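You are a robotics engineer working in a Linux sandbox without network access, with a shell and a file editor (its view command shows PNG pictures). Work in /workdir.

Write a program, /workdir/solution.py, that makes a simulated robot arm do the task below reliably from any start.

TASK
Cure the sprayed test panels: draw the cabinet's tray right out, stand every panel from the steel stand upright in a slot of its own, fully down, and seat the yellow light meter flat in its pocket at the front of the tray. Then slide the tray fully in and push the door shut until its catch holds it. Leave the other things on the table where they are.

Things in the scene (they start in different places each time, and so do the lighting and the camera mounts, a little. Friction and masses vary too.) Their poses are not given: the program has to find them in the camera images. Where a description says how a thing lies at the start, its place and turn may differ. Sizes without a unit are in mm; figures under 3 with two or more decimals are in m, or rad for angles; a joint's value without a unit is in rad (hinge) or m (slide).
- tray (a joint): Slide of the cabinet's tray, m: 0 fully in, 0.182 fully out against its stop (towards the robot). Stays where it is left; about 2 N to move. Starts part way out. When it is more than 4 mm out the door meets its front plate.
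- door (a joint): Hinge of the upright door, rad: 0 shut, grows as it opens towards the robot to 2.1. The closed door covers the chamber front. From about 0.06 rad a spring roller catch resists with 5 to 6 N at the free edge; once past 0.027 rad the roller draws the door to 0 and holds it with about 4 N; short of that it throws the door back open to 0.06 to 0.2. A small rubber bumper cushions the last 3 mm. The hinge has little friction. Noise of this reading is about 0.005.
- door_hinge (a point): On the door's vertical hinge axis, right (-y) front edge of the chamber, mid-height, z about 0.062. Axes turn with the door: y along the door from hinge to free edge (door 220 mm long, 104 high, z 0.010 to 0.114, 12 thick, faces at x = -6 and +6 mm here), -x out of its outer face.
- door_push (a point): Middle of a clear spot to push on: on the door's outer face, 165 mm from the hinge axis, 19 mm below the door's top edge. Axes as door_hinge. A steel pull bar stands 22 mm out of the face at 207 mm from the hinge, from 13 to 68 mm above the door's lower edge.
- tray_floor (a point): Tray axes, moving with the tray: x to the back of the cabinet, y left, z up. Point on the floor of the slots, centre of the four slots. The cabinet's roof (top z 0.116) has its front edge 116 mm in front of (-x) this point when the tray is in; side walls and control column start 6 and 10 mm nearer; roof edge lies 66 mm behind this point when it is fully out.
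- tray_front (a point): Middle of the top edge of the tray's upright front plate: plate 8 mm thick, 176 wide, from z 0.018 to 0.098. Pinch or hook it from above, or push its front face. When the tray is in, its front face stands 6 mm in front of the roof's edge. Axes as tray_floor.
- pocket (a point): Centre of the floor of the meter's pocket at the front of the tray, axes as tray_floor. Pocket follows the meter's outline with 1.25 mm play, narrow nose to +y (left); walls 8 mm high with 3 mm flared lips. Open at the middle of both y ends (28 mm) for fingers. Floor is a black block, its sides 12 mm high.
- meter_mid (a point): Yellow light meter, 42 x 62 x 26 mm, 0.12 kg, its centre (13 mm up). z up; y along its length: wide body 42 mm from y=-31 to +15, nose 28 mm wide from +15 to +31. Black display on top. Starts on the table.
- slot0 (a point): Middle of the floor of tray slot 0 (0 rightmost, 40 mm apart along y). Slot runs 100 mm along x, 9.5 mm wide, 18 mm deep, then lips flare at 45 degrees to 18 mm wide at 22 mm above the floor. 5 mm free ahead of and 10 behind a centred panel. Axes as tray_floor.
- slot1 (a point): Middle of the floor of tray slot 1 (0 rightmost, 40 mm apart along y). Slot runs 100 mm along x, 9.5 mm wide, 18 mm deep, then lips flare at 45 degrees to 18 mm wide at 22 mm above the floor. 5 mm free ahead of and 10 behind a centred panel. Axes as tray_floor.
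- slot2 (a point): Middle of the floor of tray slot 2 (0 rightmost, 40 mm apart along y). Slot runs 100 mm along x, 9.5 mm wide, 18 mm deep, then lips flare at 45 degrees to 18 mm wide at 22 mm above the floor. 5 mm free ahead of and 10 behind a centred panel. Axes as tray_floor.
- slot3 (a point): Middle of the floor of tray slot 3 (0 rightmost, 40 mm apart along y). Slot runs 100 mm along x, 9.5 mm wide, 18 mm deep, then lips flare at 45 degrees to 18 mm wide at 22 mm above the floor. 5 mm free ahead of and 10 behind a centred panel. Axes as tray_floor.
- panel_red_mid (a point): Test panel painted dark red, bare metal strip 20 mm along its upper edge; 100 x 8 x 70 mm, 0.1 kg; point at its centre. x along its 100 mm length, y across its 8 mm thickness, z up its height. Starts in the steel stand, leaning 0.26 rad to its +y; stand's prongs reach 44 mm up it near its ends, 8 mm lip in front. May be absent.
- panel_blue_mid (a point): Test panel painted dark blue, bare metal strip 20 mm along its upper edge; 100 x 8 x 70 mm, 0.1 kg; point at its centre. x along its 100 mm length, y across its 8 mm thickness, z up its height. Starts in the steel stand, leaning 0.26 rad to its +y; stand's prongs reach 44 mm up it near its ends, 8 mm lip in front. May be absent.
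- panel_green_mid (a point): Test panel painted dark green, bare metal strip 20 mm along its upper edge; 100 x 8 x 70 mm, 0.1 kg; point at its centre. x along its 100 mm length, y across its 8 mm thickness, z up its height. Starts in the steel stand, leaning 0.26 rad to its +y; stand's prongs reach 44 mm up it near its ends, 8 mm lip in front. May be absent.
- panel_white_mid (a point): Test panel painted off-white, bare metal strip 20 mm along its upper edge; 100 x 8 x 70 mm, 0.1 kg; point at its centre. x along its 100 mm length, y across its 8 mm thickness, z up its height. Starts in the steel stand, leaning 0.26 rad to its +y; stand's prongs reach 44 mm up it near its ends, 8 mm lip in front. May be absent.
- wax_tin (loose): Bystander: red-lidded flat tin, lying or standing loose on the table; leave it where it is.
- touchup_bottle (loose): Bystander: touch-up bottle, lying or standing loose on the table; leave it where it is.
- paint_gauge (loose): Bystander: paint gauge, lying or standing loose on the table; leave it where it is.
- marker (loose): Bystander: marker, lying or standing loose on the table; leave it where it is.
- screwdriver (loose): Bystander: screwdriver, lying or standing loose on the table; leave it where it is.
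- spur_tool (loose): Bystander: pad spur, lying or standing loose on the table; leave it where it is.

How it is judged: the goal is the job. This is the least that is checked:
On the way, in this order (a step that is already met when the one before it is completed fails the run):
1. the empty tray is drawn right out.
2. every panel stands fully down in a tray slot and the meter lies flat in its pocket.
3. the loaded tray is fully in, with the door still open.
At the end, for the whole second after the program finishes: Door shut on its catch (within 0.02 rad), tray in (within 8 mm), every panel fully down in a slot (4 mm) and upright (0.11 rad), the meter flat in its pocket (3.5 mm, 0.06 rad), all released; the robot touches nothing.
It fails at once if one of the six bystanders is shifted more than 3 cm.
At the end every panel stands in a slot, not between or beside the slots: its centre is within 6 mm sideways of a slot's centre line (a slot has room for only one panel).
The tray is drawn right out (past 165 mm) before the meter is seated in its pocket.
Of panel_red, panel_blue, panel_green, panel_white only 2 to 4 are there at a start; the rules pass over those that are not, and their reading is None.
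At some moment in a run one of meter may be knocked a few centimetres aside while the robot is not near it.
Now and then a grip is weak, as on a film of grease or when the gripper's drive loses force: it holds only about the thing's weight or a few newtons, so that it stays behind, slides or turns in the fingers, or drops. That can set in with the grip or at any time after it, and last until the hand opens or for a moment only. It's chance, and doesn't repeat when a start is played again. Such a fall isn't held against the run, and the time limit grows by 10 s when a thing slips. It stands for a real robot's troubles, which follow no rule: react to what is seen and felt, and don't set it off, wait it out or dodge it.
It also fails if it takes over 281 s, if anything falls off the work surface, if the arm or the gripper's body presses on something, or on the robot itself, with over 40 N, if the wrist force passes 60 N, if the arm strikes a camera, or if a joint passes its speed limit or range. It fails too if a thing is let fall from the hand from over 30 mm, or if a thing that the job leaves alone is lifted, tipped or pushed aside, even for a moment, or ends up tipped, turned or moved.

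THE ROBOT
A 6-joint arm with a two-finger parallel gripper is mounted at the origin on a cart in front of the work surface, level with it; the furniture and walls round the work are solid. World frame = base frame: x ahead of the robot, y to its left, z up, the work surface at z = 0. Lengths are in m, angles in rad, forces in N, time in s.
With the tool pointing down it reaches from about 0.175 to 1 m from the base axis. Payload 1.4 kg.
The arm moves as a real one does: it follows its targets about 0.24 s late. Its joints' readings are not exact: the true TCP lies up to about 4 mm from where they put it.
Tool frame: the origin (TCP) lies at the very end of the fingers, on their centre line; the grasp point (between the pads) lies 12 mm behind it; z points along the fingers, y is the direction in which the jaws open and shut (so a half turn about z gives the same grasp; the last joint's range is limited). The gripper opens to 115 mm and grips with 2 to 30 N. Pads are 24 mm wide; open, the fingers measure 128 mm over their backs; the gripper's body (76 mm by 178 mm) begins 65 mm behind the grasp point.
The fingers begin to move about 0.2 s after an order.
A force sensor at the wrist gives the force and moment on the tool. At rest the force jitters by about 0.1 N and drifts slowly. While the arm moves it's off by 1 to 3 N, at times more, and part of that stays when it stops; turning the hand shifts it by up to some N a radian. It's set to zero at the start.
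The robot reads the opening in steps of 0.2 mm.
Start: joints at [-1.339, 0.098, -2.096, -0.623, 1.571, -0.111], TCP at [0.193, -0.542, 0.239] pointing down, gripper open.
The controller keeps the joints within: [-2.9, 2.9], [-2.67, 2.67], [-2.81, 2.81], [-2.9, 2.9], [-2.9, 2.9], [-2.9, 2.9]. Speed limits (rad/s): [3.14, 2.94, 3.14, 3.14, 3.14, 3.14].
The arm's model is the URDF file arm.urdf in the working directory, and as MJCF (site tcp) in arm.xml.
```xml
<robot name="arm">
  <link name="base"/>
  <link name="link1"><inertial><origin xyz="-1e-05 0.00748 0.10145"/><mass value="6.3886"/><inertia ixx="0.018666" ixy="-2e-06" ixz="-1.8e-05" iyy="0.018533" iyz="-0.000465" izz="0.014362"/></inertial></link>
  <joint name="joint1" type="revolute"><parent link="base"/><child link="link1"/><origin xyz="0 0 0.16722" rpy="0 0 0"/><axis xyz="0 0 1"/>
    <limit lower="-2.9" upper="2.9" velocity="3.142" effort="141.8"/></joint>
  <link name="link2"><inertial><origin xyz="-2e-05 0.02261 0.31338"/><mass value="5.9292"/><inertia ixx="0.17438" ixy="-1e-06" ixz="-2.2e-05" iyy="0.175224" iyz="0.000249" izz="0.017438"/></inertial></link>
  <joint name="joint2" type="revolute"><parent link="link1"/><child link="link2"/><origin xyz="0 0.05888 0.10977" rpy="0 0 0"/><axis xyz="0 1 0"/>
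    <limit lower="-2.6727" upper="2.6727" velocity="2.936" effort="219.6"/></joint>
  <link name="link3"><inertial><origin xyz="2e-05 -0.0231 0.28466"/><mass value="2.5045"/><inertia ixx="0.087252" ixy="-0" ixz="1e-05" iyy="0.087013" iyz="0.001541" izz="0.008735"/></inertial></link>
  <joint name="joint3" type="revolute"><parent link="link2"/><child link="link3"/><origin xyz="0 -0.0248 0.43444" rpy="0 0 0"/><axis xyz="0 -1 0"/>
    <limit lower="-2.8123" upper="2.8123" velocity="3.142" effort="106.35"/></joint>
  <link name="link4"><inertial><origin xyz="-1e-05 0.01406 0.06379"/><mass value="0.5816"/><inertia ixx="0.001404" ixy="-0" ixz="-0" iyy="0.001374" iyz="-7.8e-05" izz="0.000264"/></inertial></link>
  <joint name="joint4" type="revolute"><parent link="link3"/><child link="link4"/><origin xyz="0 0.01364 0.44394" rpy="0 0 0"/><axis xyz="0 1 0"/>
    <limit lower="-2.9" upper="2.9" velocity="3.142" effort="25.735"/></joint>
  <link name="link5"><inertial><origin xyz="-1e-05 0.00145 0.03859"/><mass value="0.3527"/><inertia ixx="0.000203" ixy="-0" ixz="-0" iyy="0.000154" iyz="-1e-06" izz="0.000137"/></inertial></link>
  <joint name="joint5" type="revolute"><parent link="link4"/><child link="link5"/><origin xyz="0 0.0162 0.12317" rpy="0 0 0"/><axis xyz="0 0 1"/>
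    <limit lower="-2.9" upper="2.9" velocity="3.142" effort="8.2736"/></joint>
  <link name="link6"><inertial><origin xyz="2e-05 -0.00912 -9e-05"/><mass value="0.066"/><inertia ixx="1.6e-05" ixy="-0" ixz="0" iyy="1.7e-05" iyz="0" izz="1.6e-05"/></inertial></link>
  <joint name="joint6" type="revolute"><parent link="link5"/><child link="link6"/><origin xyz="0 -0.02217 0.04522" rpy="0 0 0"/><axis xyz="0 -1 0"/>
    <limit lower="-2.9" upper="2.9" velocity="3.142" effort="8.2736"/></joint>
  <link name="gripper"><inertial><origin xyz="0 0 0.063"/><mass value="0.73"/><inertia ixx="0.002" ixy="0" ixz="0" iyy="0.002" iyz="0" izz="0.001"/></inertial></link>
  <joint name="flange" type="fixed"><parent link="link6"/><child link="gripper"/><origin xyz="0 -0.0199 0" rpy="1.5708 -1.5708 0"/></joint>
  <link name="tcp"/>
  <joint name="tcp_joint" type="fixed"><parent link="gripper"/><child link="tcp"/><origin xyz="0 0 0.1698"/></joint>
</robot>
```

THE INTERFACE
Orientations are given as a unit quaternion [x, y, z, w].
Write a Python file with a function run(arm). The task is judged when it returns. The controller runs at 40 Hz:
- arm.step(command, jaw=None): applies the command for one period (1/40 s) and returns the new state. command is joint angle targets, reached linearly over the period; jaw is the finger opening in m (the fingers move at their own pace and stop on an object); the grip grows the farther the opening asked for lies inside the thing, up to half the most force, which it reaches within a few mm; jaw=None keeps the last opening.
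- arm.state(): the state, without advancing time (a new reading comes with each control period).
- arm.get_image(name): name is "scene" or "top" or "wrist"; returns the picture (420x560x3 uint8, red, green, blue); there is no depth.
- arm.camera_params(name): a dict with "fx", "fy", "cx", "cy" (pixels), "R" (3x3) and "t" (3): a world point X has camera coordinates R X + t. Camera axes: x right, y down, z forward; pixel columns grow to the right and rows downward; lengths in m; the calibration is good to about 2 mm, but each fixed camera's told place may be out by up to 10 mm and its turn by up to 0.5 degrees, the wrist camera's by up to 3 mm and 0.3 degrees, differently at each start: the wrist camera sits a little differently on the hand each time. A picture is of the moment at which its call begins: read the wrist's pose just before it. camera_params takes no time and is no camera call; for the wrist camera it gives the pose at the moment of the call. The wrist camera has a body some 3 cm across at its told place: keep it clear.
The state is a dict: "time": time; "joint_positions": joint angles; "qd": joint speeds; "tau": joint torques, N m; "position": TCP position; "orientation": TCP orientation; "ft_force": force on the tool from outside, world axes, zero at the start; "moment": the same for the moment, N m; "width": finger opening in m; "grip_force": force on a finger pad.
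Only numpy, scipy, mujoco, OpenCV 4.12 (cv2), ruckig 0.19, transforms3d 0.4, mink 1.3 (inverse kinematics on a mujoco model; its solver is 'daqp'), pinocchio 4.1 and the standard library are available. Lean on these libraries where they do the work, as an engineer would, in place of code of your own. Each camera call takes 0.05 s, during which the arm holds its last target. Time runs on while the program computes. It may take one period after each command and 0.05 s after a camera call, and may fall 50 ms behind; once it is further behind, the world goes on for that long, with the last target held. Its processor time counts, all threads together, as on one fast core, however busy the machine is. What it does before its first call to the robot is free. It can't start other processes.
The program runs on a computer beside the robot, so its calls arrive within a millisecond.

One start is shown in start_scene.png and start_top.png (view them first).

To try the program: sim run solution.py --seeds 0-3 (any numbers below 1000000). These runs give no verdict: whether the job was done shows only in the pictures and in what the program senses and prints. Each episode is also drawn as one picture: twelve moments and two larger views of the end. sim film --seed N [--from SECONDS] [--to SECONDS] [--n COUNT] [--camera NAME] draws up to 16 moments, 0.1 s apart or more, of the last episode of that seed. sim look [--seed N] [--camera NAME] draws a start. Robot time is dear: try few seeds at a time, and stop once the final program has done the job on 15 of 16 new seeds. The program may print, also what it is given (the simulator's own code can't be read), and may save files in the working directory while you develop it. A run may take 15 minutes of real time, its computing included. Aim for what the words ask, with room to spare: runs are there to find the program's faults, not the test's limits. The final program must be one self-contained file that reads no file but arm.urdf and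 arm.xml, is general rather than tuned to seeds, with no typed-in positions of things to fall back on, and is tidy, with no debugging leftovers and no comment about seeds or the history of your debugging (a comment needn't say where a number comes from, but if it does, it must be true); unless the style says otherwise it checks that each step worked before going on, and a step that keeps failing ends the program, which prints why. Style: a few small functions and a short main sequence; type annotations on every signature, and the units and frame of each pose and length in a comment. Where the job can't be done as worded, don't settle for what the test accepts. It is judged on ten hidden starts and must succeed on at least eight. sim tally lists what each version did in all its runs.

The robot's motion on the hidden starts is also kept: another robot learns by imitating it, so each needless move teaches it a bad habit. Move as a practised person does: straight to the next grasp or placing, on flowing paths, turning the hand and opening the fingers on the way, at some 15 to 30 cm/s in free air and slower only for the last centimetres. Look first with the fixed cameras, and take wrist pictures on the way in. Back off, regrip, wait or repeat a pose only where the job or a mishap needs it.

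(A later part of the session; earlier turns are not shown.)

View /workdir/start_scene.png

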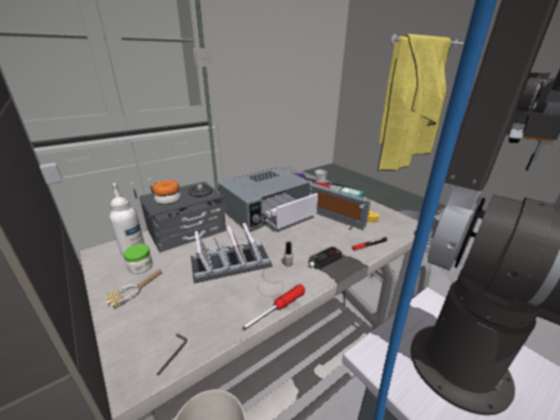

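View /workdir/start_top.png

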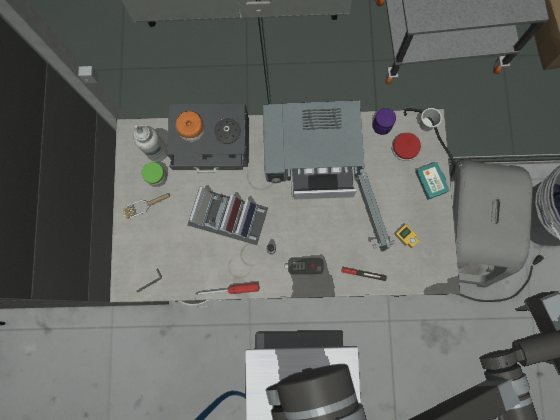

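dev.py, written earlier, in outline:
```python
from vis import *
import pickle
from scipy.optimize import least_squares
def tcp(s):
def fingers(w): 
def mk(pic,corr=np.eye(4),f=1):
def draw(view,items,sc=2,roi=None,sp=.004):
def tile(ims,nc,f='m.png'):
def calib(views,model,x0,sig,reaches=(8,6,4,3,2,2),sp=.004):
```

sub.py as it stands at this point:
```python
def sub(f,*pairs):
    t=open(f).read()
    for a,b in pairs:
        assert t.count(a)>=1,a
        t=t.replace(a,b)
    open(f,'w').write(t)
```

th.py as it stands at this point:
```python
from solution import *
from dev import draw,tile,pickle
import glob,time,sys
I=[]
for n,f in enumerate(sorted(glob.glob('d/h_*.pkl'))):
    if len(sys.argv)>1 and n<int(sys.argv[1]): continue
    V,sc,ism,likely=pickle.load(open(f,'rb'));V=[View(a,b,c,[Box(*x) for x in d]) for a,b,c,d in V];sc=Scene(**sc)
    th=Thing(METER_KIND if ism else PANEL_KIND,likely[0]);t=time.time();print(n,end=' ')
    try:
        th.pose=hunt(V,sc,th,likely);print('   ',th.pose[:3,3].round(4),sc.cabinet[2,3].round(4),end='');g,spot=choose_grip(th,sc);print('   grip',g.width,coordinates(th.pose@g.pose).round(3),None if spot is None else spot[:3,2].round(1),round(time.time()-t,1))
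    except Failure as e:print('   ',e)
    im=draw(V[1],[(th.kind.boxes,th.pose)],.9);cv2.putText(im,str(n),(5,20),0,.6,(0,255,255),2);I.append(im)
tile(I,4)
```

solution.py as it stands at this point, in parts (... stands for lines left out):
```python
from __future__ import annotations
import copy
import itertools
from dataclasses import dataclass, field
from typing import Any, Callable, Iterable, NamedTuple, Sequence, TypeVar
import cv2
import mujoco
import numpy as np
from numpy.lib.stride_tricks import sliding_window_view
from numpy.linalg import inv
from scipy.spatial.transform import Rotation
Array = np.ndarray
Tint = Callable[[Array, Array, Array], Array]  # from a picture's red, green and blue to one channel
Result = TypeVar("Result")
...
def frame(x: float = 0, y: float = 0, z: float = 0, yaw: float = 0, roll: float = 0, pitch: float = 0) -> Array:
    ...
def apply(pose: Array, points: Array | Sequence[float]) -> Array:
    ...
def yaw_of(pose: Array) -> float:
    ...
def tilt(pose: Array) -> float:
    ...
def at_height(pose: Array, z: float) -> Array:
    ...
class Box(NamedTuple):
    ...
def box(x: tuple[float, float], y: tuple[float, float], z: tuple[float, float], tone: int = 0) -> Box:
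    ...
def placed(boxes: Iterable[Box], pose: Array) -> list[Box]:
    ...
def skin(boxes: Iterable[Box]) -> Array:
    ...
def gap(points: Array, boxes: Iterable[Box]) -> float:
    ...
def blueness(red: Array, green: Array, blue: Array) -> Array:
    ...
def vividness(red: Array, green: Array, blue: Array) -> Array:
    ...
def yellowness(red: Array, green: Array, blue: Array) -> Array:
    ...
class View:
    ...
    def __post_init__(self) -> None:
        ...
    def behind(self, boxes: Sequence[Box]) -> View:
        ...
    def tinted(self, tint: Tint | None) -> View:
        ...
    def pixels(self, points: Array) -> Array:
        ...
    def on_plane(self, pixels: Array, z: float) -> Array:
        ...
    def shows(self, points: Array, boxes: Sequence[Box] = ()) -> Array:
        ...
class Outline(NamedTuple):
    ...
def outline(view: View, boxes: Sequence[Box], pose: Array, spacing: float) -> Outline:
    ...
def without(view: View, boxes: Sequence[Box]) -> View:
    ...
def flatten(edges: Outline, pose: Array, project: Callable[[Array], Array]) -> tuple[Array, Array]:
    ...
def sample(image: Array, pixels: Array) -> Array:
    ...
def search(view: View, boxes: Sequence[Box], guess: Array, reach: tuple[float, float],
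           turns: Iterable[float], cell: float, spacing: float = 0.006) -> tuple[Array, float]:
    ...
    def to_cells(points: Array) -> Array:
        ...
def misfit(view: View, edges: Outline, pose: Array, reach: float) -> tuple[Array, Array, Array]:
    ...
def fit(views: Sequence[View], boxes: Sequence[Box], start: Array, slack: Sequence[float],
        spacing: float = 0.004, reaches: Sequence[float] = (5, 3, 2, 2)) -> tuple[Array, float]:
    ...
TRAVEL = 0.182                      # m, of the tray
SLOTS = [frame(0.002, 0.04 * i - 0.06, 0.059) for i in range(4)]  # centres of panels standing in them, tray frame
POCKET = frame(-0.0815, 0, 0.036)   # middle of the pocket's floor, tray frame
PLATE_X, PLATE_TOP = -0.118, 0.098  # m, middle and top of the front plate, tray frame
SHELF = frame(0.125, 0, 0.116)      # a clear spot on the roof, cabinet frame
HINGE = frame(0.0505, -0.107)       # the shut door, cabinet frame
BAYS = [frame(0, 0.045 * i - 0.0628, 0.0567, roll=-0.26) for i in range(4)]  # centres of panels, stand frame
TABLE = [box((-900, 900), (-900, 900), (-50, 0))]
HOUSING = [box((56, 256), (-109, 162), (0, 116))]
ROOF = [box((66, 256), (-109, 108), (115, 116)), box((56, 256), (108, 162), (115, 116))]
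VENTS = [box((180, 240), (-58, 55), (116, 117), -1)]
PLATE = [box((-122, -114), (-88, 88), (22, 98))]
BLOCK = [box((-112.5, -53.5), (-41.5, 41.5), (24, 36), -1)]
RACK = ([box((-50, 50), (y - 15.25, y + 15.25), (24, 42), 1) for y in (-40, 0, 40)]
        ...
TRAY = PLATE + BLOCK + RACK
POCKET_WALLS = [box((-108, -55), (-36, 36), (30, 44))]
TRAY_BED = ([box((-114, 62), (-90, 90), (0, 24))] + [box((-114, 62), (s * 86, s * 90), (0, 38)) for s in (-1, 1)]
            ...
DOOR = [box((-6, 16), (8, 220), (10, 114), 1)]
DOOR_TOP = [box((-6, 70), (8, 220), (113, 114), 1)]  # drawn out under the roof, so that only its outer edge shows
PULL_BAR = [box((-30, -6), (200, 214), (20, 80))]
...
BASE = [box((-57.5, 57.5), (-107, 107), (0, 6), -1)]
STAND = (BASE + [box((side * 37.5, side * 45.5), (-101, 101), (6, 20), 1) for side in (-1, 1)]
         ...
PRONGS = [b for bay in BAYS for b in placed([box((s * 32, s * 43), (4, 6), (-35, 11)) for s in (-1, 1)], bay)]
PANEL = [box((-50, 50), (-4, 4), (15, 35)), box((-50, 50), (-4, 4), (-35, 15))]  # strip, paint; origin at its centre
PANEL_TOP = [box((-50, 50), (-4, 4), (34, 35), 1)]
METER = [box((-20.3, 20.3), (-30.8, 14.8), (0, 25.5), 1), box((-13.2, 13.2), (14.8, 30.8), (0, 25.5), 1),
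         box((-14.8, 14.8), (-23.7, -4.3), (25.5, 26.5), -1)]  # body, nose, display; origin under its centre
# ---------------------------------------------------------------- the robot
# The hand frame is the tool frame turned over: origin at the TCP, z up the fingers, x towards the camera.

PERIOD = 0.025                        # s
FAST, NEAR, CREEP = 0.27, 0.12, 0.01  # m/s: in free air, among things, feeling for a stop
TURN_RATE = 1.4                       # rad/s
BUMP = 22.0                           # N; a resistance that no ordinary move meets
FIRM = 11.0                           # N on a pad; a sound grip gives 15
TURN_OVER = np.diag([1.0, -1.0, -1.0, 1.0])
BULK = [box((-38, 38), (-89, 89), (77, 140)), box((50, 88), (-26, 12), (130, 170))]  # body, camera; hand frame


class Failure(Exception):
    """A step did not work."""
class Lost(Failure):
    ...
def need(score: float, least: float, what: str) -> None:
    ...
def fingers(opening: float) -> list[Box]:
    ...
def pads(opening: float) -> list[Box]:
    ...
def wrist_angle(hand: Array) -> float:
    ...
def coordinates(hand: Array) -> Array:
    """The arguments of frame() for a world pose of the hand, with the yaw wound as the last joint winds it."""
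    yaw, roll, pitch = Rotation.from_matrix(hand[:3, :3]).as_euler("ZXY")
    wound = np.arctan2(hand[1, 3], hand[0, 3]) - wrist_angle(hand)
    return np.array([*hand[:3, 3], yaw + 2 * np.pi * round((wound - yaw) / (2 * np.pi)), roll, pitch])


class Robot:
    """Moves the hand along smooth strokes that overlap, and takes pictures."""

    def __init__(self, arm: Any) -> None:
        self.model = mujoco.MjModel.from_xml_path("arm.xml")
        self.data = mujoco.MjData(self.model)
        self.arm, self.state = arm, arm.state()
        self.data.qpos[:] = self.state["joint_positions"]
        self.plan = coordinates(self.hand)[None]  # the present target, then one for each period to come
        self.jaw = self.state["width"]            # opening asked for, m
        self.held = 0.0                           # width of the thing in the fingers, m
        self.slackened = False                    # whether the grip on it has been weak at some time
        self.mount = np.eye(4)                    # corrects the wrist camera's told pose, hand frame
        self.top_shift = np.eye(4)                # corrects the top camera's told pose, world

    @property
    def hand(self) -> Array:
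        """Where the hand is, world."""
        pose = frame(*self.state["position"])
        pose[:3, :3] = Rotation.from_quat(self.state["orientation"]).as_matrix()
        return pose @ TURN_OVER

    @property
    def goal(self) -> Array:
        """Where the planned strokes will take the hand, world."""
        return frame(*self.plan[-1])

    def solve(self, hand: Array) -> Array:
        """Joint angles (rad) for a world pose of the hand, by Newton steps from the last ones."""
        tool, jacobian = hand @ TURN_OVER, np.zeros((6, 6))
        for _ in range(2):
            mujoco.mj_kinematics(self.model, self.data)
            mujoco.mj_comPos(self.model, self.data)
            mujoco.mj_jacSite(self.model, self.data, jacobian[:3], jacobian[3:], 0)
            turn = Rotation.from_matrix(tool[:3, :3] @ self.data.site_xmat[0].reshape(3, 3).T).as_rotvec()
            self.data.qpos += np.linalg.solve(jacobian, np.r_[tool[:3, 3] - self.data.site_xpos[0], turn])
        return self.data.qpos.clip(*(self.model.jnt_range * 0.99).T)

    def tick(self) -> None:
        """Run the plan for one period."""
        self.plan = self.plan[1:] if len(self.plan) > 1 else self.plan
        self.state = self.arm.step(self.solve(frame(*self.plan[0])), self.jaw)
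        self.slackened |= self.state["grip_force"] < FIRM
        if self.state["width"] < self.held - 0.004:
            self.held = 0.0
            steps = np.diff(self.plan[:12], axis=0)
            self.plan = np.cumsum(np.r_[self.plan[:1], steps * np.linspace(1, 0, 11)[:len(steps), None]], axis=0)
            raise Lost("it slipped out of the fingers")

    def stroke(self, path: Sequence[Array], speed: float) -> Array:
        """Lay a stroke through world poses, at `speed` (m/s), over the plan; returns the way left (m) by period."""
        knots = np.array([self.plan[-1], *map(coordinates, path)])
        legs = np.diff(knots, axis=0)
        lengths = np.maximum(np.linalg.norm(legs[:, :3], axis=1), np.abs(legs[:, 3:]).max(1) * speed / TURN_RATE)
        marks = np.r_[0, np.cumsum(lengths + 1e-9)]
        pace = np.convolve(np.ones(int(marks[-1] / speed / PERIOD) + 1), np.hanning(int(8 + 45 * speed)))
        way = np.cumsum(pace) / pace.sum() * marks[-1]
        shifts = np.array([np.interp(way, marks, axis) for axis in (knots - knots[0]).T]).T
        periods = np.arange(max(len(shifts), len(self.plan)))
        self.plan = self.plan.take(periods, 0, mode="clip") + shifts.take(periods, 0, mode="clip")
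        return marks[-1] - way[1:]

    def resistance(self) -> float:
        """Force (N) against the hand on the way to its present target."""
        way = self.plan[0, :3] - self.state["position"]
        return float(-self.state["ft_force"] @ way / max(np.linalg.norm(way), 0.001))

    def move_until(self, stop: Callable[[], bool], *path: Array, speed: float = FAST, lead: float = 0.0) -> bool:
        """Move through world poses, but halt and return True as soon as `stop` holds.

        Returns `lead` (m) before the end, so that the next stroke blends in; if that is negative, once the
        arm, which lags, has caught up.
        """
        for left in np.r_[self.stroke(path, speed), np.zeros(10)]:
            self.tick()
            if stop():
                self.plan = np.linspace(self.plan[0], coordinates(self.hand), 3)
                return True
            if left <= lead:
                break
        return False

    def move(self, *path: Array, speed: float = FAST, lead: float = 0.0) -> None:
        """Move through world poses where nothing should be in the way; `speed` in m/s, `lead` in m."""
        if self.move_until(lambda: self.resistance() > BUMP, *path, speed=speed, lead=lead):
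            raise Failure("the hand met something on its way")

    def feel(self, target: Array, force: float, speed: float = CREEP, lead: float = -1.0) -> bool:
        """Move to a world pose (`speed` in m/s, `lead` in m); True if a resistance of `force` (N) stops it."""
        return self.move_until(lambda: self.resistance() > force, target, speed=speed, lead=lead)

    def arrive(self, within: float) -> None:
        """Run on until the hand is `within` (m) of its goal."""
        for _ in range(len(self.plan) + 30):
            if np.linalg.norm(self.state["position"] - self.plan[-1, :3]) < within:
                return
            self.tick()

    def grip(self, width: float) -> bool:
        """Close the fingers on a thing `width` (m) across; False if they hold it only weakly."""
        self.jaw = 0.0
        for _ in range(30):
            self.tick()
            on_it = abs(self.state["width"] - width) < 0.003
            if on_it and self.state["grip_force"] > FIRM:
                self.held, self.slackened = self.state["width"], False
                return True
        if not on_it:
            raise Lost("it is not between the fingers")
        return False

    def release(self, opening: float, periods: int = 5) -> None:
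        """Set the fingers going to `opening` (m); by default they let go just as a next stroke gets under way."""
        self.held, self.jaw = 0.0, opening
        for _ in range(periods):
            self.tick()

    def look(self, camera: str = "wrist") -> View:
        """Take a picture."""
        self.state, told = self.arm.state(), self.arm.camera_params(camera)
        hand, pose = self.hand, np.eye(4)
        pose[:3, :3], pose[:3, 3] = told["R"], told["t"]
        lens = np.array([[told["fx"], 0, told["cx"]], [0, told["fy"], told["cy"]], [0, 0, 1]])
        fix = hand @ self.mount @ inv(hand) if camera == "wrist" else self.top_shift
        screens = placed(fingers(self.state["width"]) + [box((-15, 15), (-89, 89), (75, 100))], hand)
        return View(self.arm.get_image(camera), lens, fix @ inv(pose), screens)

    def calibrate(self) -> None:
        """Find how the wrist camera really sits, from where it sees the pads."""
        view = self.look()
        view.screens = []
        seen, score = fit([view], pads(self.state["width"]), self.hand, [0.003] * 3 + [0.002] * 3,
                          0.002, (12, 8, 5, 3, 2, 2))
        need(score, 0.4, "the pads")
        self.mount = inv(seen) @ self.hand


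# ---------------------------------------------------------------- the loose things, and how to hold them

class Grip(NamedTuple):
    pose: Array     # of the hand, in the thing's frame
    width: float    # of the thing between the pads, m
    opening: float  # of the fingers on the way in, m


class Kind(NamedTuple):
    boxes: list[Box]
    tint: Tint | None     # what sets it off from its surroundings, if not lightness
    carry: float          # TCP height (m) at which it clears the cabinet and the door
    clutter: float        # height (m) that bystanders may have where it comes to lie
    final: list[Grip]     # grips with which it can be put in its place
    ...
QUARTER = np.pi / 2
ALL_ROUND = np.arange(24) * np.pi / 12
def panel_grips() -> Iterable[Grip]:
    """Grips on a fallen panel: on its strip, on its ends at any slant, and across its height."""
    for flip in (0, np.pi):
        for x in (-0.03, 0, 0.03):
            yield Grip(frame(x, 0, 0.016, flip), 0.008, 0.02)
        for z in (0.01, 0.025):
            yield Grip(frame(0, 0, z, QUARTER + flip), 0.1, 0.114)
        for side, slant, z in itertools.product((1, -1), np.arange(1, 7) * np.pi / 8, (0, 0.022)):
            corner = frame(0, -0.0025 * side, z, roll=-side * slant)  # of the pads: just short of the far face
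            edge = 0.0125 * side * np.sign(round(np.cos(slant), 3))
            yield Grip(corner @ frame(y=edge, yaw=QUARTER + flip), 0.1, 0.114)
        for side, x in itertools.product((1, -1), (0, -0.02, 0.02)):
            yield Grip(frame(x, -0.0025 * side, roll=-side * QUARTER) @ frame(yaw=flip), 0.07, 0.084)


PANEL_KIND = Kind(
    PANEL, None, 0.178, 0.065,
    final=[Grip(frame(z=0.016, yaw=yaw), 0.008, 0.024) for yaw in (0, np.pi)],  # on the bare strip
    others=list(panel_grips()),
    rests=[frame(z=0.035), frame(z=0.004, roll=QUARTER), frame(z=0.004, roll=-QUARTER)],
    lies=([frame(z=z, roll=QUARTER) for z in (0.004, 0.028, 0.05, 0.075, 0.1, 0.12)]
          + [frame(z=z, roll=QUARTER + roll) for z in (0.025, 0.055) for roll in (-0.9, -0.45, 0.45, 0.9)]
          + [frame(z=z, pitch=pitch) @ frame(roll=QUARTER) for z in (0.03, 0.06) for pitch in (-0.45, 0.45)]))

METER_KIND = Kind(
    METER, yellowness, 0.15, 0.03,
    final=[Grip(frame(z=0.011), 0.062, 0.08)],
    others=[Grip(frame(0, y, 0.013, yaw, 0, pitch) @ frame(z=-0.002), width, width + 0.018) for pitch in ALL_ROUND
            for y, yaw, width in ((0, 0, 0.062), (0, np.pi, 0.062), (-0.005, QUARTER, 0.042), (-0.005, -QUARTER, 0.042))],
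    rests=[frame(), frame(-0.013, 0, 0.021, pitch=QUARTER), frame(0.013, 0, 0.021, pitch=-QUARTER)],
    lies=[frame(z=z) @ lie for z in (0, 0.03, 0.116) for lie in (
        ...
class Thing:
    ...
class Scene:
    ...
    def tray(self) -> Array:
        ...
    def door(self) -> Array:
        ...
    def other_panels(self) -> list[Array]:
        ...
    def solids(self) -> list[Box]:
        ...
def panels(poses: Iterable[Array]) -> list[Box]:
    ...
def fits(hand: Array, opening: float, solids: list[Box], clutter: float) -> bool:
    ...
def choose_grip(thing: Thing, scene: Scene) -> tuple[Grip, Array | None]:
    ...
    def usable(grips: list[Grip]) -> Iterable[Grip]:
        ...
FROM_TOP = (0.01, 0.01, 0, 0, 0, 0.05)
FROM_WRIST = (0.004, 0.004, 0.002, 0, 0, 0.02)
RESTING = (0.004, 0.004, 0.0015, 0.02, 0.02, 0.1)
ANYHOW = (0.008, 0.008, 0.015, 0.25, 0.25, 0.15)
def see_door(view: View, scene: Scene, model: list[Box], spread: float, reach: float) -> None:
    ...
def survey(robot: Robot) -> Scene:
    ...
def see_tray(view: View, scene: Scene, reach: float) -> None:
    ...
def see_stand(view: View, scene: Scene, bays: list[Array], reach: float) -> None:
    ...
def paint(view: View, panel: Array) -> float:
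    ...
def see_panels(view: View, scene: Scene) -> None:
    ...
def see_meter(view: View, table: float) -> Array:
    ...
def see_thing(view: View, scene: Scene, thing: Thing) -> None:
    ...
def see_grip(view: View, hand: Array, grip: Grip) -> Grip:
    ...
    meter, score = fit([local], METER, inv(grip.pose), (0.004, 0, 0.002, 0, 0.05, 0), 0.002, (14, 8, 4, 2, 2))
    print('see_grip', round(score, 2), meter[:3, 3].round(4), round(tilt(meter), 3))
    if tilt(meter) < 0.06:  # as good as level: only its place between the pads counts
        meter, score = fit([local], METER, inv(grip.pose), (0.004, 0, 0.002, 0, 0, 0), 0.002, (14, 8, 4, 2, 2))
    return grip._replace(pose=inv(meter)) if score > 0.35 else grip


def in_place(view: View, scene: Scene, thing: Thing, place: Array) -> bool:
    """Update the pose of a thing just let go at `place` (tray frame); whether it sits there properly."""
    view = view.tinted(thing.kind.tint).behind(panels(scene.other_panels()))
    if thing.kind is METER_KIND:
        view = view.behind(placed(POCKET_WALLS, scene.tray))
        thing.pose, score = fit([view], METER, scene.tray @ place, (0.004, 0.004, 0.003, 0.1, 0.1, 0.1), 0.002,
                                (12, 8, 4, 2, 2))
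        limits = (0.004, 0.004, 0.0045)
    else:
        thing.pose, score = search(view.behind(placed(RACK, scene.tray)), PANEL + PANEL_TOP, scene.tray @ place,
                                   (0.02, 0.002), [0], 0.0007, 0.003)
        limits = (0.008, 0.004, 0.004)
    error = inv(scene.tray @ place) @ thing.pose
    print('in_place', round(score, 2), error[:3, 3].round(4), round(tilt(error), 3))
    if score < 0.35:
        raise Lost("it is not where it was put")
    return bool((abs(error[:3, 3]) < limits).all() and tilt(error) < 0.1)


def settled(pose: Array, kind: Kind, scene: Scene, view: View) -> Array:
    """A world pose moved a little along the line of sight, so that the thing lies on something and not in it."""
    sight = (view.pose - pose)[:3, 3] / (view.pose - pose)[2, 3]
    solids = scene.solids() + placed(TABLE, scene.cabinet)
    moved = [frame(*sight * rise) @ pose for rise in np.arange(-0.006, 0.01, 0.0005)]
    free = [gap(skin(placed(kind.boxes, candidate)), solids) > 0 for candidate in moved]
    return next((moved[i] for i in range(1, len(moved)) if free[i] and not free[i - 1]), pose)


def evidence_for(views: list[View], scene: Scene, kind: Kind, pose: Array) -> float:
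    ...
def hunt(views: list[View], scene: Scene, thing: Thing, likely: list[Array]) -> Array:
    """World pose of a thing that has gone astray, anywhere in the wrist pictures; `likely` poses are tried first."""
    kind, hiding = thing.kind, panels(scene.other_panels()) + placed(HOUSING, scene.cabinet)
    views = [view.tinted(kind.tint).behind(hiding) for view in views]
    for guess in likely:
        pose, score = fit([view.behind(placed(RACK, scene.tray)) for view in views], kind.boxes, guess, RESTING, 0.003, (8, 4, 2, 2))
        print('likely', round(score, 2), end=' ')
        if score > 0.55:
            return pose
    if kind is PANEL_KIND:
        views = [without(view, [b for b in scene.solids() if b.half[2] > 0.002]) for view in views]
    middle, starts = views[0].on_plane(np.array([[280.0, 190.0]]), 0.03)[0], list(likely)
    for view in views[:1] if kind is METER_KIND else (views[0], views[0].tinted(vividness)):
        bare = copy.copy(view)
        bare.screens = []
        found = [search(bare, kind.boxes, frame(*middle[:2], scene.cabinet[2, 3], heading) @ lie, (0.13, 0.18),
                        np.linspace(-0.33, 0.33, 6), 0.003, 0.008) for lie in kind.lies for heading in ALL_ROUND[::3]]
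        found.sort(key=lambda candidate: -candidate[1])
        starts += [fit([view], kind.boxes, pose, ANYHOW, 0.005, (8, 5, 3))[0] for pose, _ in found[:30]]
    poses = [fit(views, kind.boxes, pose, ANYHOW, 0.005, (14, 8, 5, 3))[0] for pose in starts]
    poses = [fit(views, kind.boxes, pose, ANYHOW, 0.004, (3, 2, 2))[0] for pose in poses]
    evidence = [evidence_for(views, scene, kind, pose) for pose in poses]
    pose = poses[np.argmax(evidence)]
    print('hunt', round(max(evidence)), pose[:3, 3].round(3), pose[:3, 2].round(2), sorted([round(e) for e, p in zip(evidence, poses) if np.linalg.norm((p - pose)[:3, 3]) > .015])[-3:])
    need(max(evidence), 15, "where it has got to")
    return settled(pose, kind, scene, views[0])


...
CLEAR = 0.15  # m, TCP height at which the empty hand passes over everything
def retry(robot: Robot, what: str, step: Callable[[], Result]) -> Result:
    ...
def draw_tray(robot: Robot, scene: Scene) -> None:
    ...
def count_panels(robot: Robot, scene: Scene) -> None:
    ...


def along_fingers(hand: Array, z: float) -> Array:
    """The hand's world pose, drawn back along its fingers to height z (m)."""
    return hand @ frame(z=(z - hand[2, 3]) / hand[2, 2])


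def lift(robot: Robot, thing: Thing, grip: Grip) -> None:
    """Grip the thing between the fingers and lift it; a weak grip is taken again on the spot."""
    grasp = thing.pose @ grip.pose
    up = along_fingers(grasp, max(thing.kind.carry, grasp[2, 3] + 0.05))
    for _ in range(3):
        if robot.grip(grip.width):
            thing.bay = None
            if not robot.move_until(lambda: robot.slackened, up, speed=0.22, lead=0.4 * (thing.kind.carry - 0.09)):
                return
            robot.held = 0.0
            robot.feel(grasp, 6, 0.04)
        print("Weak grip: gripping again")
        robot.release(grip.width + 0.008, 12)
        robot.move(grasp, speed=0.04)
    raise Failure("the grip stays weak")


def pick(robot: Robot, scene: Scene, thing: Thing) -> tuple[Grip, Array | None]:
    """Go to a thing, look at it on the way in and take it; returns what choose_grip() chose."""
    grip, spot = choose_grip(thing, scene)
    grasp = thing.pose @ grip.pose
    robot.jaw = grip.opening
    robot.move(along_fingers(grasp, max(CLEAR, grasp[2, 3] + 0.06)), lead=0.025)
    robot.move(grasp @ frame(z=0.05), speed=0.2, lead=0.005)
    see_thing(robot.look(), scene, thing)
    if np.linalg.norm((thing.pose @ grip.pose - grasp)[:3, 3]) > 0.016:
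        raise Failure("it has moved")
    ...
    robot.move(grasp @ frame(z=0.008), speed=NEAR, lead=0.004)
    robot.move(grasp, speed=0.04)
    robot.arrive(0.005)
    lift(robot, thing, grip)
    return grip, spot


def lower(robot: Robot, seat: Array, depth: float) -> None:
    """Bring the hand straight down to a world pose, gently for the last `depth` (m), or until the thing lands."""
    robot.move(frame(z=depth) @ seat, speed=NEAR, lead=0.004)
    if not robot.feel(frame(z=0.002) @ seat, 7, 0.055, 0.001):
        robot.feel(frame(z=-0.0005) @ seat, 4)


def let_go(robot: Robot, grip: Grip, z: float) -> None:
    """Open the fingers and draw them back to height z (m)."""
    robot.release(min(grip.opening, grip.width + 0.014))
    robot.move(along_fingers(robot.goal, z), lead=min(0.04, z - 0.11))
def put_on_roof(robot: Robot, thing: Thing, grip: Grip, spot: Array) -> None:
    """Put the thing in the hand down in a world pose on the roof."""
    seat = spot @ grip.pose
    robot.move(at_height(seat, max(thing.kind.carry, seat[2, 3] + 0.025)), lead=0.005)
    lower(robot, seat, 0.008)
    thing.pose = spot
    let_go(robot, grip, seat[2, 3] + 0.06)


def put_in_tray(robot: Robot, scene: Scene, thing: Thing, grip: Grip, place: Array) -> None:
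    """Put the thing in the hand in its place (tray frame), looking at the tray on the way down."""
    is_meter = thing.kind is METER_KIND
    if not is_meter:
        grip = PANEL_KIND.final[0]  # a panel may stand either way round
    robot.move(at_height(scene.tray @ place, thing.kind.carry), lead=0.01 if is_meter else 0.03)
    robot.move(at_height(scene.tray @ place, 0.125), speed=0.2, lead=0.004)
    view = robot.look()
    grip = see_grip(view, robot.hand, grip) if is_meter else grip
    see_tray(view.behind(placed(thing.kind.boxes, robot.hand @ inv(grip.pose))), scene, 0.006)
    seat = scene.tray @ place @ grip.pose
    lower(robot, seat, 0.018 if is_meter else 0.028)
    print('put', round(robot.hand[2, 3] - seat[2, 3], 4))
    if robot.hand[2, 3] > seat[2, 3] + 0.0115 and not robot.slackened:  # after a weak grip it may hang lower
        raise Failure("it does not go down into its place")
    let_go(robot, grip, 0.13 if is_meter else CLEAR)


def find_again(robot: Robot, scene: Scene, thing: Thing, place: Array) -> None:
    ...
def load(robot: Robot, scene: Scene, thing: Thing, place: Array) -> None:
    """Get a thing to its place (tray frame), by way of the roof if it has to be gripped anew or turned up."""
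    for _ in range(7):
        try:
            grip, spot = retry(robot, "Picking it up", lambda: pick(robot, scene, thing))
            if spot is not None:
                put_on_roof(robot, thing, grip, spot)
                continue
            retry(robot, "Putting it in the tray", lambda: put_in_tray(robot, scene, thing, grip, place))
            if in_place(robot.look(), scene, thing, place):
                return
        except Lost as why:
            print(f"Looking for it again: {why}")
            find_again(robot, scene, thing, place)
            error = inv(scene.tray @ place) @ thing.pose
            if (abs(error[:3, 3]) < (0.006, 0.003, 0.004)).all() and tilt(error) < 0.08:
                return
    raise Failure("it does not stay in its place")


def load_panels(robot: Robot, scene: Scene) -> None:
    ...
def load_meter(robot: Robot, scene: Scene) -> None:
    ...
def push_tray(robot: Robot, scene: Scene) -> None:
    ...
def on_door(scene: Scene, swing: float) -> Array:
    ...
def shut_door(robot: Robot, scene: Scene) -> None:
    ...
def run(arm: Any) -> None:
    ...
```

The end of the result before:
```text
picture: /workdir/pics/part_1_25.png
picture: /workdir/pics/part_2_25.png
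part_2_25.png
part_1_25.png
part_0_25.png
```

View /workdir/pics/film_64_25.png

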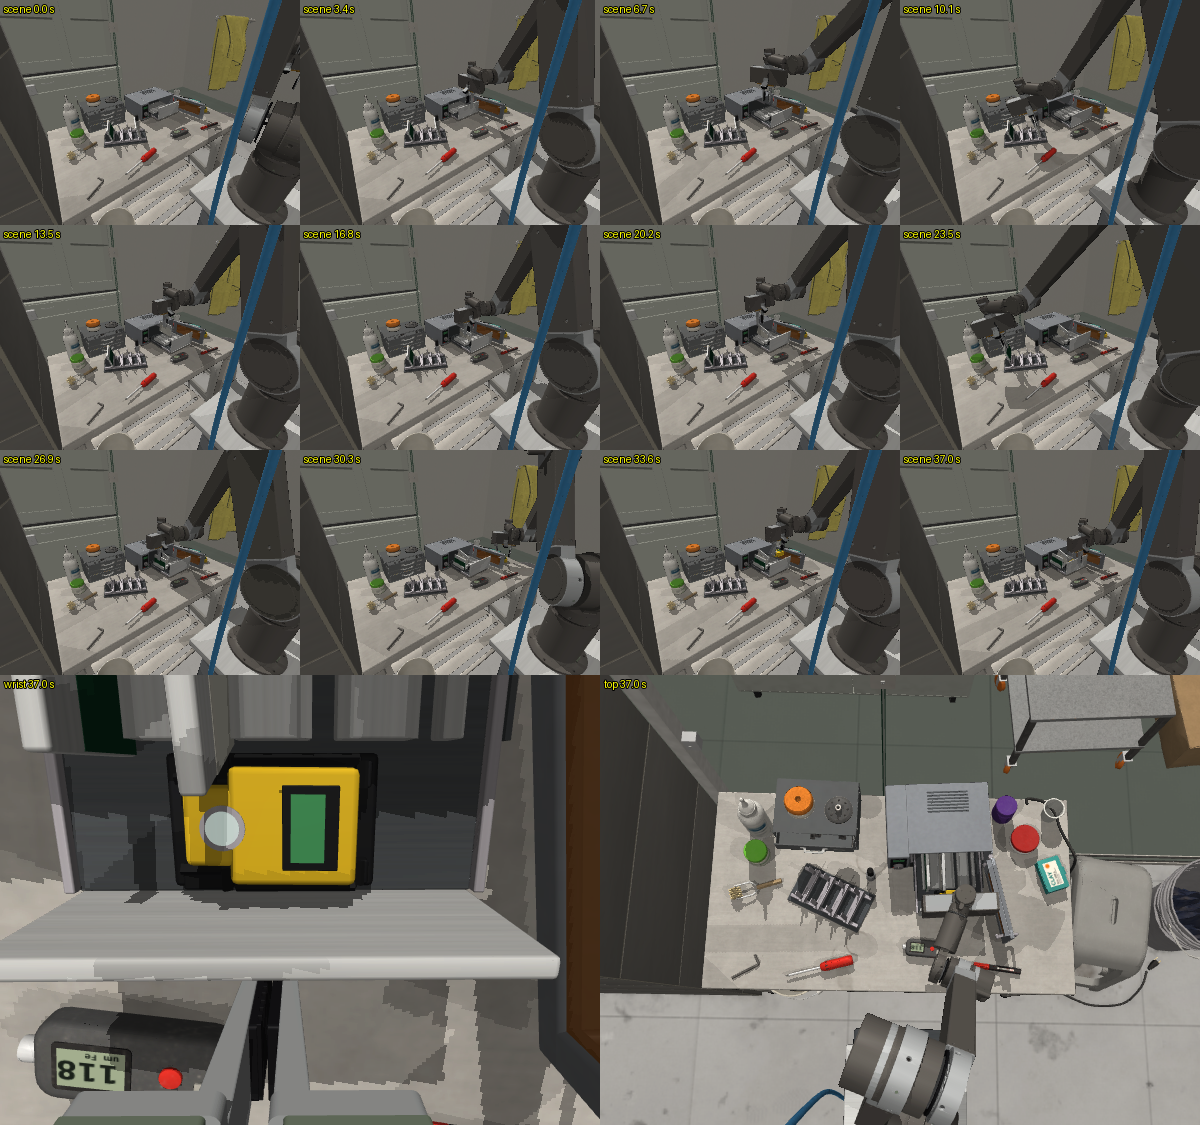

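```bash
cd /workdir; cat > ip.py <<'P'
from solution import *
import pickle,glob,sys
from dev import draw,tile
I=[]
for s in (2,7,11,13,20,21,22,23,24,26):
    pics,log,fits=pickle.load(open(f'd/r{s}.pkl','rb'))
    P=[x for x in fits if x[2]=='in_place' and x[1]=='search'];M=[x for x in fits if x[2]=='in_place' and x[1]=='fit']
    for x in P:
        row=[]
        for y in [x]+M[-1:]:
            i,_,_,l,po,sc,bx,a,r=y
            scr=[Box(*b) for b in sc][:3]+panels([q[7] for q in P if q is not x and (y is not x or q[0]<x[0])])+[Box(*b) for b in x[5][-5:]]
            v=View(pics[i][2],l,po,scr)
            res=[search(v,PANEL+PANEL_TOP,x[7]@frame(d),(0.003,.002),[0],.0007,.003) for d in (-.018,-.012,-.006,0,.006,.012,.018)]
            row.append('z%.3f '%pics[i][3]['position'][2]+' '.join('%.2f'%q[1] for q in res))
            if s in(21,23,24): I.append(draw(v,[(PANEL,x[7])],.7))
        print(s,*row,sep=' | ')
tile(I,4)
P
python ip.py
```

View /workdir/m.png

```text
2 | z0.078 0.58 0.59 0.63 0.67 0.63 0.64 0.56 | z0.065 0.61 0.65 0.76 0.84 0.80 0.78 0.77
2 | z0.078 0.58 0.59 0.62 0.65 0.63 0.65 0.55 | z0.065 0.60 0.62 0.68 0.81 0.74 0.68 0.65
2 | z0.078 0.54 0.58 0.62 0.65 0.63 0.65 0.54 | z0.065 0.47 0.47 0.53 0.68 0.58 0.53 0.48
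7 | z0.078 0.36 0.40 0.44 0.49 0.46 0.45 0.42 | z0.065 0.47 0.44 0.53 0.67 0.57 0.58 0.57
7 | z0.077 0.60 0.63 0.66 0.70 0.67 0.66 0.63 | z0.065 0.51 0.54 0.59 0.70 0.72 0.68 0.65
7 | z0.078 0.59 0.63 0.66 0.72 0.68 0.66 0.62 | z0.065 0.52 0.42 0.45 0.66 0.49 0.40 0.39
7 | z0.078 0.58 0.61 0.63 0.68 0.65 0.62 0.61 | z0.065 0.45 0.39 0.51 0.51 0.56 0.50 0.49
11 | z0.078 0.58 0.60 0.71 0.70 0.62 0.63 0.53 | z0.064 0.62 0.62 0.75 0.77 0.68 0.67 0.64
11 | z0.077 0.58 0.59 0.67 0.68 0.59 0.62 0.52 | z0.064 0.48 0.49 0.57 0.63 0.51 0.51 0.48
13 | z0.078 0.49 0.52 0.57 0.56 0.51 0.54 0.43 | z0.068 0.49 0.54 0.58 0.68 0.62 0.61 0.58
13 | z0.078 0.51 0.56 0.60 0.59 0.54 0.56 0.45 | z0.068 0.39 0.43 0.49 0.63 0.63 0.56 0.53
13 | z0.079 0.55 0.58 0.63 0.65 0.61 0.62 0.50 | z0.068 0.41 0.39 0.40 0.58 0.52 0.44 0.39
13 | z0.078 0.38 0.41 0.44 0.46 0.45 0.46 0.34 | z0.068 0.35 0.38 0.44 0.57 0.52 0.44 0.40
20 | z0.081 0.54 0.54 0.54 0.57 0.63 0.58 0.51 | z0.064 0.39 0.38 0.39 0.63 0.54 0.44 0.43
20 | z0.078 0.49 0.48 0.48 0.52 0.53 0.58 0.45 | z0.064 0.41 0.40 0.46 0.55 0.58 0.46 0.45
21 | z0.077 0.60 0.62 0.69 0.69 0.63 0.64 0.64 | z0.066 0.59 0.59 0.81 0.82 0.68 0.65 0.61
21 | z0.078 0.63 0.67 0.71 0.72 0.68 0.71 0.67 | z0.066 0.47 0.52 0.58 0.66 0.68 0.66 0.65
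21 | z0.079 0.64 0.67 0.72 0.74 0.69 0.72 0.68 | z0.066 0.55 0.57 0.61 0.79 0.69 0.59 0.53
21 | z0.079 0.47 0.50 0.52 0.55 0.51 0.51 0.49 | z0.066 0.32 0.33 0.37 0.45 0.34 0.35 0.34
22 | z0.078 0.58 0.61 0.65 0.69 0.68 0.69 0.56
22 | z0.078 0.59 0.61 0.64 0.69 0.67 0.67 0.56
22 | z0.078 0.50 0.52 0.58 0.61 0.63 0.63 0.51
23 | z0.080 0.56 0.56 0.56 0.61 0.64 0.64 0.54 | z0.065 0.43 0.46 0.46 0.55 0.64 0.57 0.45
23 | z0.079 0.61 0.63 0.67 0.69 0.65 0.69 0.58 | z0.065 0.42 0.51 0.45 0.64 0.52 0.44 0.50
24 | z0.082 0.63 0.63 0.67 0.72 0.69 0.70 0.61 | z0.065 0.44 0.49 0.45 0.57 0.51 0.42 0.38
24 | z0.078 0.60 0.62 0.71 0.73 0.67 0.70 0.54 | z0.065 0.36 0.43 0.46 0.60 0.44 0.47 0.46
26 | z0.078 0.56 0.59 0.59 0.62 0.57 0.57 0.57 | z0.063 0.44 0.42 0.50 0.64 0.60 0.55 0.61
26 | z0.078 0.56 0.57 0.60 0.63 0.56 0.58 0.56 | z0.063 0.49 0.54 0.58 0.63 0.60 0.59 0.61
26 | z0.078 0.56 0.57 0.53 0.54 0.51 0.49 0.46 | z0.063 0.42 0.44 0.43 0.58 0.50 0.38 0.41
26 | z0.077 0.59 0.60 0.61 0.61 0.55 0.57 0.57 | z0.063 0.39 0.41 0.44 0.53 0.47 0.46 0.52
```

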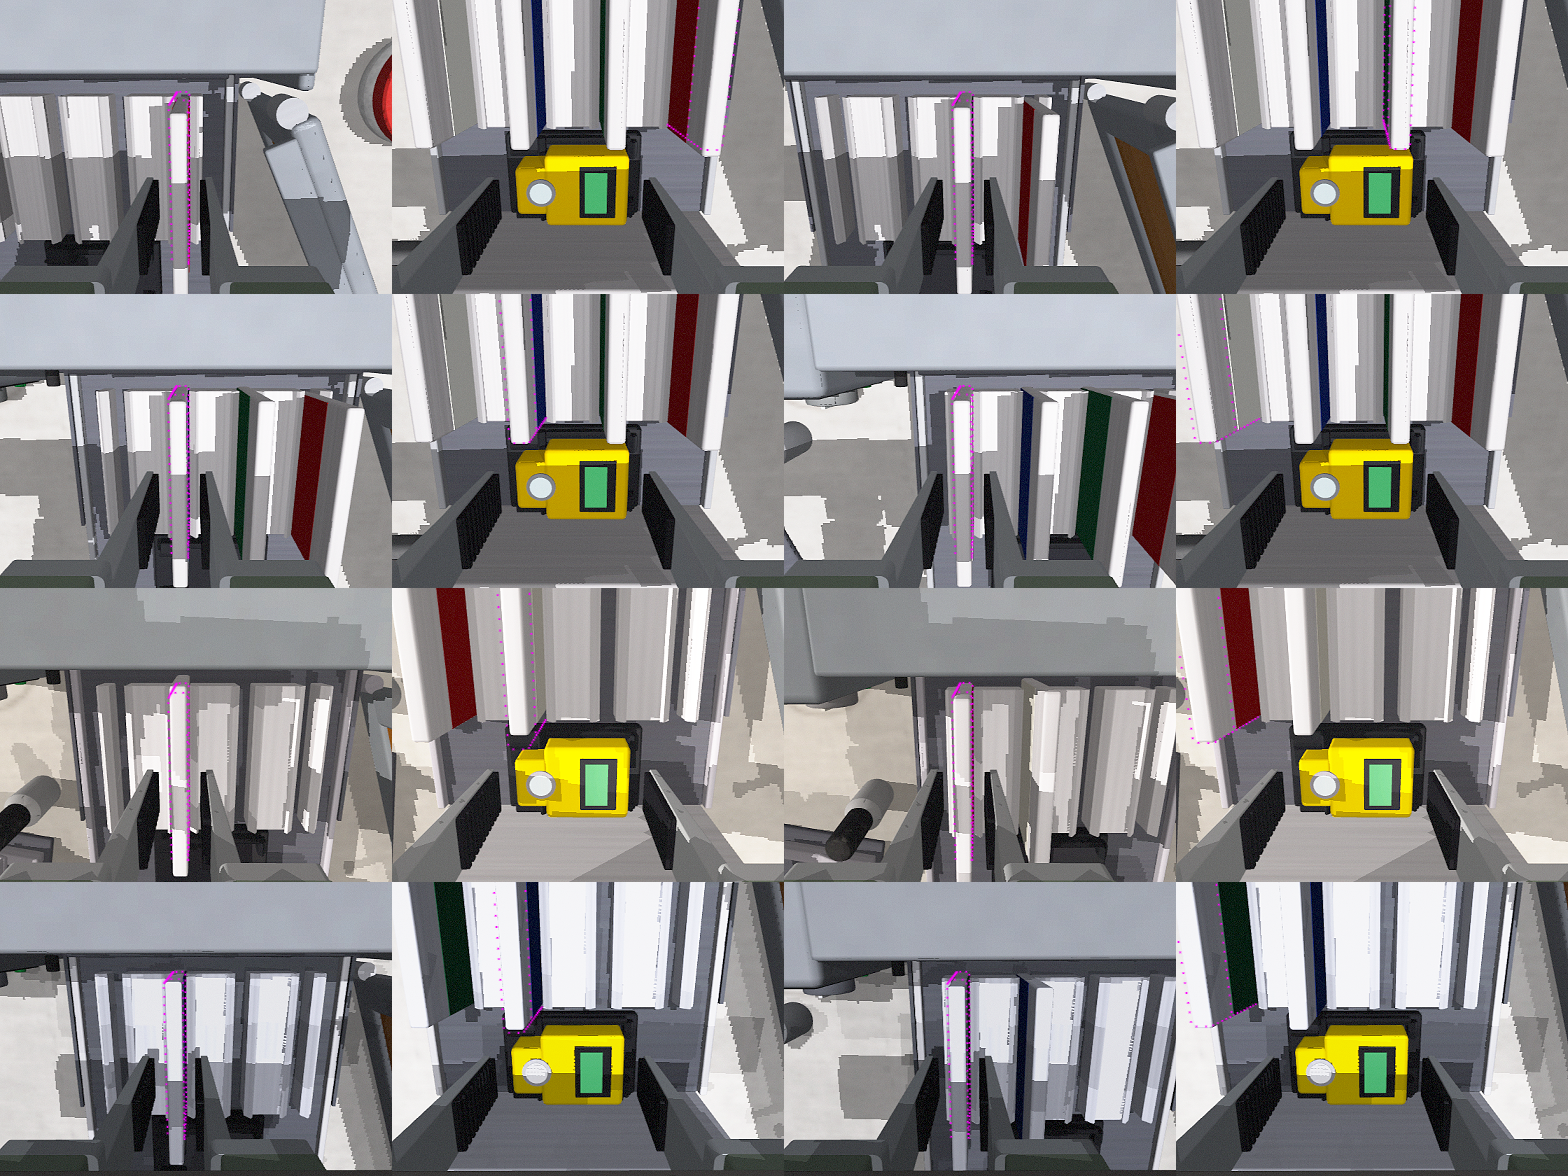

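```bash
cd /workdir; python - <<'P'
from sub import sub
sub('rob.py',("FIRM = 11.0 ","FIRM = 14.0 "),
('''    def move_until(self, stop: Callable[[], bool], *path: Array, speed: float = FAST, lead: float = 0.0) -> bool:
        """Move through world poses, but halt and return True as soon as `stop` holds.

        Returns `lead` (m) before the end, so that the next stroke blends in; if that is negative, once the
        arm, which lags, has caught up.
        """''','''    def move_until(self, stop: Callable[[], bool], *path: Array, speed: float = FAST, lead: float = 0.0,
                   coast: float = 0.0) -> bool:
        """Move through world poses at `speed` (m/s), but halt and return True as soon as `stop` holds.

        The arm lags its targets; `coast` is the share of that lag that it may still run on after a halt.
        Returns `lead` (m) before the end, so that the next stroke blends in; if that is negative, once the
        arm has caught up.
        """'''),
("self.plan = np.linspace(self.plan[0], coordinates(self.hand), 3)","self.plan = np.linspace(self.plan[0], coast * self.plan[0] + (1 - coast) * coordinates(self.hand), 3)"),
('''    def grip(self, width''','''    def wait(self, periods: int) -> None:
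        """Run on for a number of periods."""
        for _ in range(periods):
            self.tick()

    def grip(self, width'''),
('''        self.held, self.jaw = 0.0, opening
        for _ in range(periods):
            self.tick()
''','''        self.held, self.jaw = 0.0, opening
        self.wait(periods)
'''))
t=open('job.py').read()
a=t.index('def lift(');b=t.index('def pick(')
t=t[:a]+'''def lift(robot: Robot, thing: Thing, grip: Grip) -> None:
    """Grip the thing between the fingers and lift it; after a weak grip it is set back and gripped again."""
    grasp = thing.pose @ grip.pose
    up = along_fingers(grasp, max(thing.kind.carry, grasp[2, 3] + 0.05))
    for _ in range(3):
        if robot.grip(grip.width):
            thing.bay = None
            if not robot.move_until(lambda: robot.slackened, up, speed=0.22, lead=0.4 * (thing.kind.carry - 0.09),
                                    coast=0.6):
                return
            robot.held = 0.0
            robot.wait(10)
            if robot.state["width"] > grip.width - 0.004:  # it has come up with the fingers
                robot.feel(grasp, 6, 0.04)
        print("Weak grip: gripping again")
        robot.release(grip.opening, 12)
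        if robot.feel(grasp, 10, 0.04):
            raise Lost("it has shifted under the fingers")
    raise Failure("the grip stays weak")


'''+t[b:]
a=t.index('def in_place(');b=t.index('def settled(')
t=t[:a]+'''def sits(thing: Thing, place: Array) -> bool:
    """Whether a thing, by its last seen pose, sits properly at a world pose."""
    error = inv(place) @ thing.pose
    return bool((abs(error[:3, 3]) < thing.kind.play).all() and tilt(error) < 0.09)


def see_placed(view: View, scene: Scene, thing: Thing, place: Array) -> None:
    """Update the pose of a thing just let go at `place` (tray frame), from a wrist picture."""
    view = view.tinted(thing.kind.tint).behind(panels(scene.other_panels()))
    if thing.kind is METER_KIND:
        thing.pose, score = fit([view.behind(placed(POCKET_WALLS, scene.tray))], METER, scene.tray @ place,
                                (0.004, 0.004, 0.003, 0.1, 0.1, 0.1), 0.002, (12, 8, 4, 2, 2))
    else:  # from so near, the picture only shows whether it stands in line with its slot
        thing.pose, score = search(view.behind(placed(RACK, scene.tray)), PANEL + PANEL_TOP, scene.tray @ place,
                                   (0.003, 0.002), [0], 0.0007, 0.003)
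    print('in_place', round(score, 2), (inv(scene.tray @ place) @ thing.pose)[:3, 3].round(4), round(tilt(inv(scene.tray @ place) @ thing.pose), 3))
    if score < 0.35:
        raise Lost("it is not where it was put")


'''+t[b:]
open('job.py','w').write(t)
sub('job.py',
("    final: list[Grip] ","    play: Sequence[float]  # how far (m, its own axes) it may be seen from the middle of its place\n    final: list[Grip] "),
("None, 0.178, 0.065,","None, 0.178, 0.065, (0.007, 0.004, 0.004),"),
("yellowness, 0.15, 0.03,","yellowness, 0.15, 0.03, (0.004, 0.004, 0.0045),"),
('''        pose, score = fit([view.behind(placed(RACK, scene.tray)) for view in views], kind.boxes, guess, RESTING, 0.003, (8, 4, 2, 2))
''','''        over_rack = [view.behind(placed(RACK, scene.tray)) for view in views]
        pose = search(over_rack[0], kind.boxes, guess, (0.02, 0.002), [0], 0.001, 0.003)[0]
        pose, score = fit(over_rack, kind.boxes, pose, RESTING, 0.003, (8, 4, 2, 2))
'''),
('''def lower(robot: Robot, seat: Array, depth: float) -> None:
    """Bring the hand straight down to a world pose, gently for the last `depth` (m), or until the thing lands."""
    robot.move(frame(z=depth) @ seat, speed=NEAR, lead=0.004)
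    if not robot.feel(frame(z=0.002) @ seat, 7, 0.055, 0.001):
        robot.feel(frame(z=-0.0005) @ seat, 4)
''','''def lower(robot: Robot, seat: Array, depth: float, press: float) -> None:
    """Bring the hand straight down to a world pose, gently for the last `depth` (m), or until the thing lands.

    If it rubs on the way, it is eased on with up to `press` (N).
    """
    robot.move(frame(z=depth) @ seat, speed=NEAR, lead=0.004)
    rubs = robot.feel(frame(z=0.002) @ seat, 7, 0.055, 0.001)
    robot.feel(frame(z=-0.0005) @ seat, press if rubs else 4)
'''),
("lower(robot, seat, 0.008)","lower(robot, seat, 0.008, 4)"),
("0.018 if is_meter else 0.028)","0.018 if is_meter else 0.028, 14)"),
('''    if robot.hand[2, 3] > seat[2, 3] + 0.0115 and not robot.slackened:  # after a weak grip it may hang lower
        raise Failure("it does not go down into its place")
    let_go(robot, grip, 0.13 if is_meter else CLEAR)
''','''    short, slackened = robot.hand[2, 3] - seat[2, 3], robot.slackened
    if short > 0.0115 and not slackened:  # after a weak grip it may hang lower
        raise Failure("it does not go down into its place")
    let_go(robot, grip, 0.13 if is_meter else CLEAR)
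    see_placed(robot.look(), scene, thing, place)
    if not is_meter and (short > 0.005 or slackened):
        raise Lost("it may not be fully down")
'''),
('''            if in_place(robot.look(), scene, thing, place):
                return
''',''),
('''            error = inv(scene.tray @ place) @ thing.pose
            if (abs(error[:3, 3]) < (0.006, 0.003, 0.004)).all() and tilt(error) < 0.08:
                return
''','''        if sits(thing, scene.tray @ place):
            return
'''),
('''    error = inv(place) @ thing.pose
''','''    error = inv(place) @ thing.pose
    if thing.kind is PANEL_KIND and error[0, 0] < 0:  # a panel may stand either way round
        error = error @ frame(yaw=np.pi)
''') if 0 else ("QUARTER = ","QUARTER = "))
P
cat vis.py mod.py rob.py job.py > solution.py; sed -i "s/print('   ',th.pose\[:3,3\].round(4),/print('   ',(inv(likely[1])@th.pose)[:3,3].round(4),sits(th,likely[1]),/" th.py; sed -i 's/if len(sys.argv)>1 and n<int(sys.argv\[1\])/if len(sys.argv)>1 and str(n) not in sys.argv[1:]/' th.py; python th.py 1 2 5 6 8 12
```

```text
1 likely 0.0 likely 0.23 hunt 80 [ 0.582 -0.122  0.042] [ 0.02 -1.    0.01] [17, 33, 34]
    [-0.0158  0.0096 -0.0104] False -0.0002   grip 0.07 [ 0.584 -0.123  0.046  0.018 -0.008  0.012] [ 0. -1.  0.] 7.0
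2 likely 0.0 likely 0.65     [ 0.0004 -0.0006 -0.0003] True -0.0016   grip 0.008 [ 0.587 -0.096  0.073  0.043  0.006 -0.004] None 0.0
5 likely 0.0 likely 0.68     [-0.0024 -0.0002 -0.0008] True -0.0021   grip 0.008 [ 0.592 -0.079  0.072 -0.029  0.005  0.002] None 0.0
6 likely 0.3 likely 0.38 hunt 78 [0.531 0.164 0.044] [-0.04  0.61  0.79] [20, 24, 29]
    [-0.0683  0.1999 -0.0098] False -0.0021   grip 0.1 [ 0.531  0.166  0.061  1.439 -0.154 -0.149] [0. 0. 1.] 5.9
8 likely 0.0 likely 0.76     [ 0.0006  0.0007 -0.0006] True -0.001   grip 0.062 [ 0.51  -0.086  0.045  0.07  -0.004 -0.008] None 0.0
12 likely 0.0 likely 0.51 hunt 38 [ 0.583 -0.04   0.058] [-0.03 -0.1   0.99] [0, 4, 13]
    [0.0008 0.0001 0.0003] False -0.0009   grip 0.008 [ 0.583 -0.042  0.074 -0.017  0.097 -0.028] None 9.0
```

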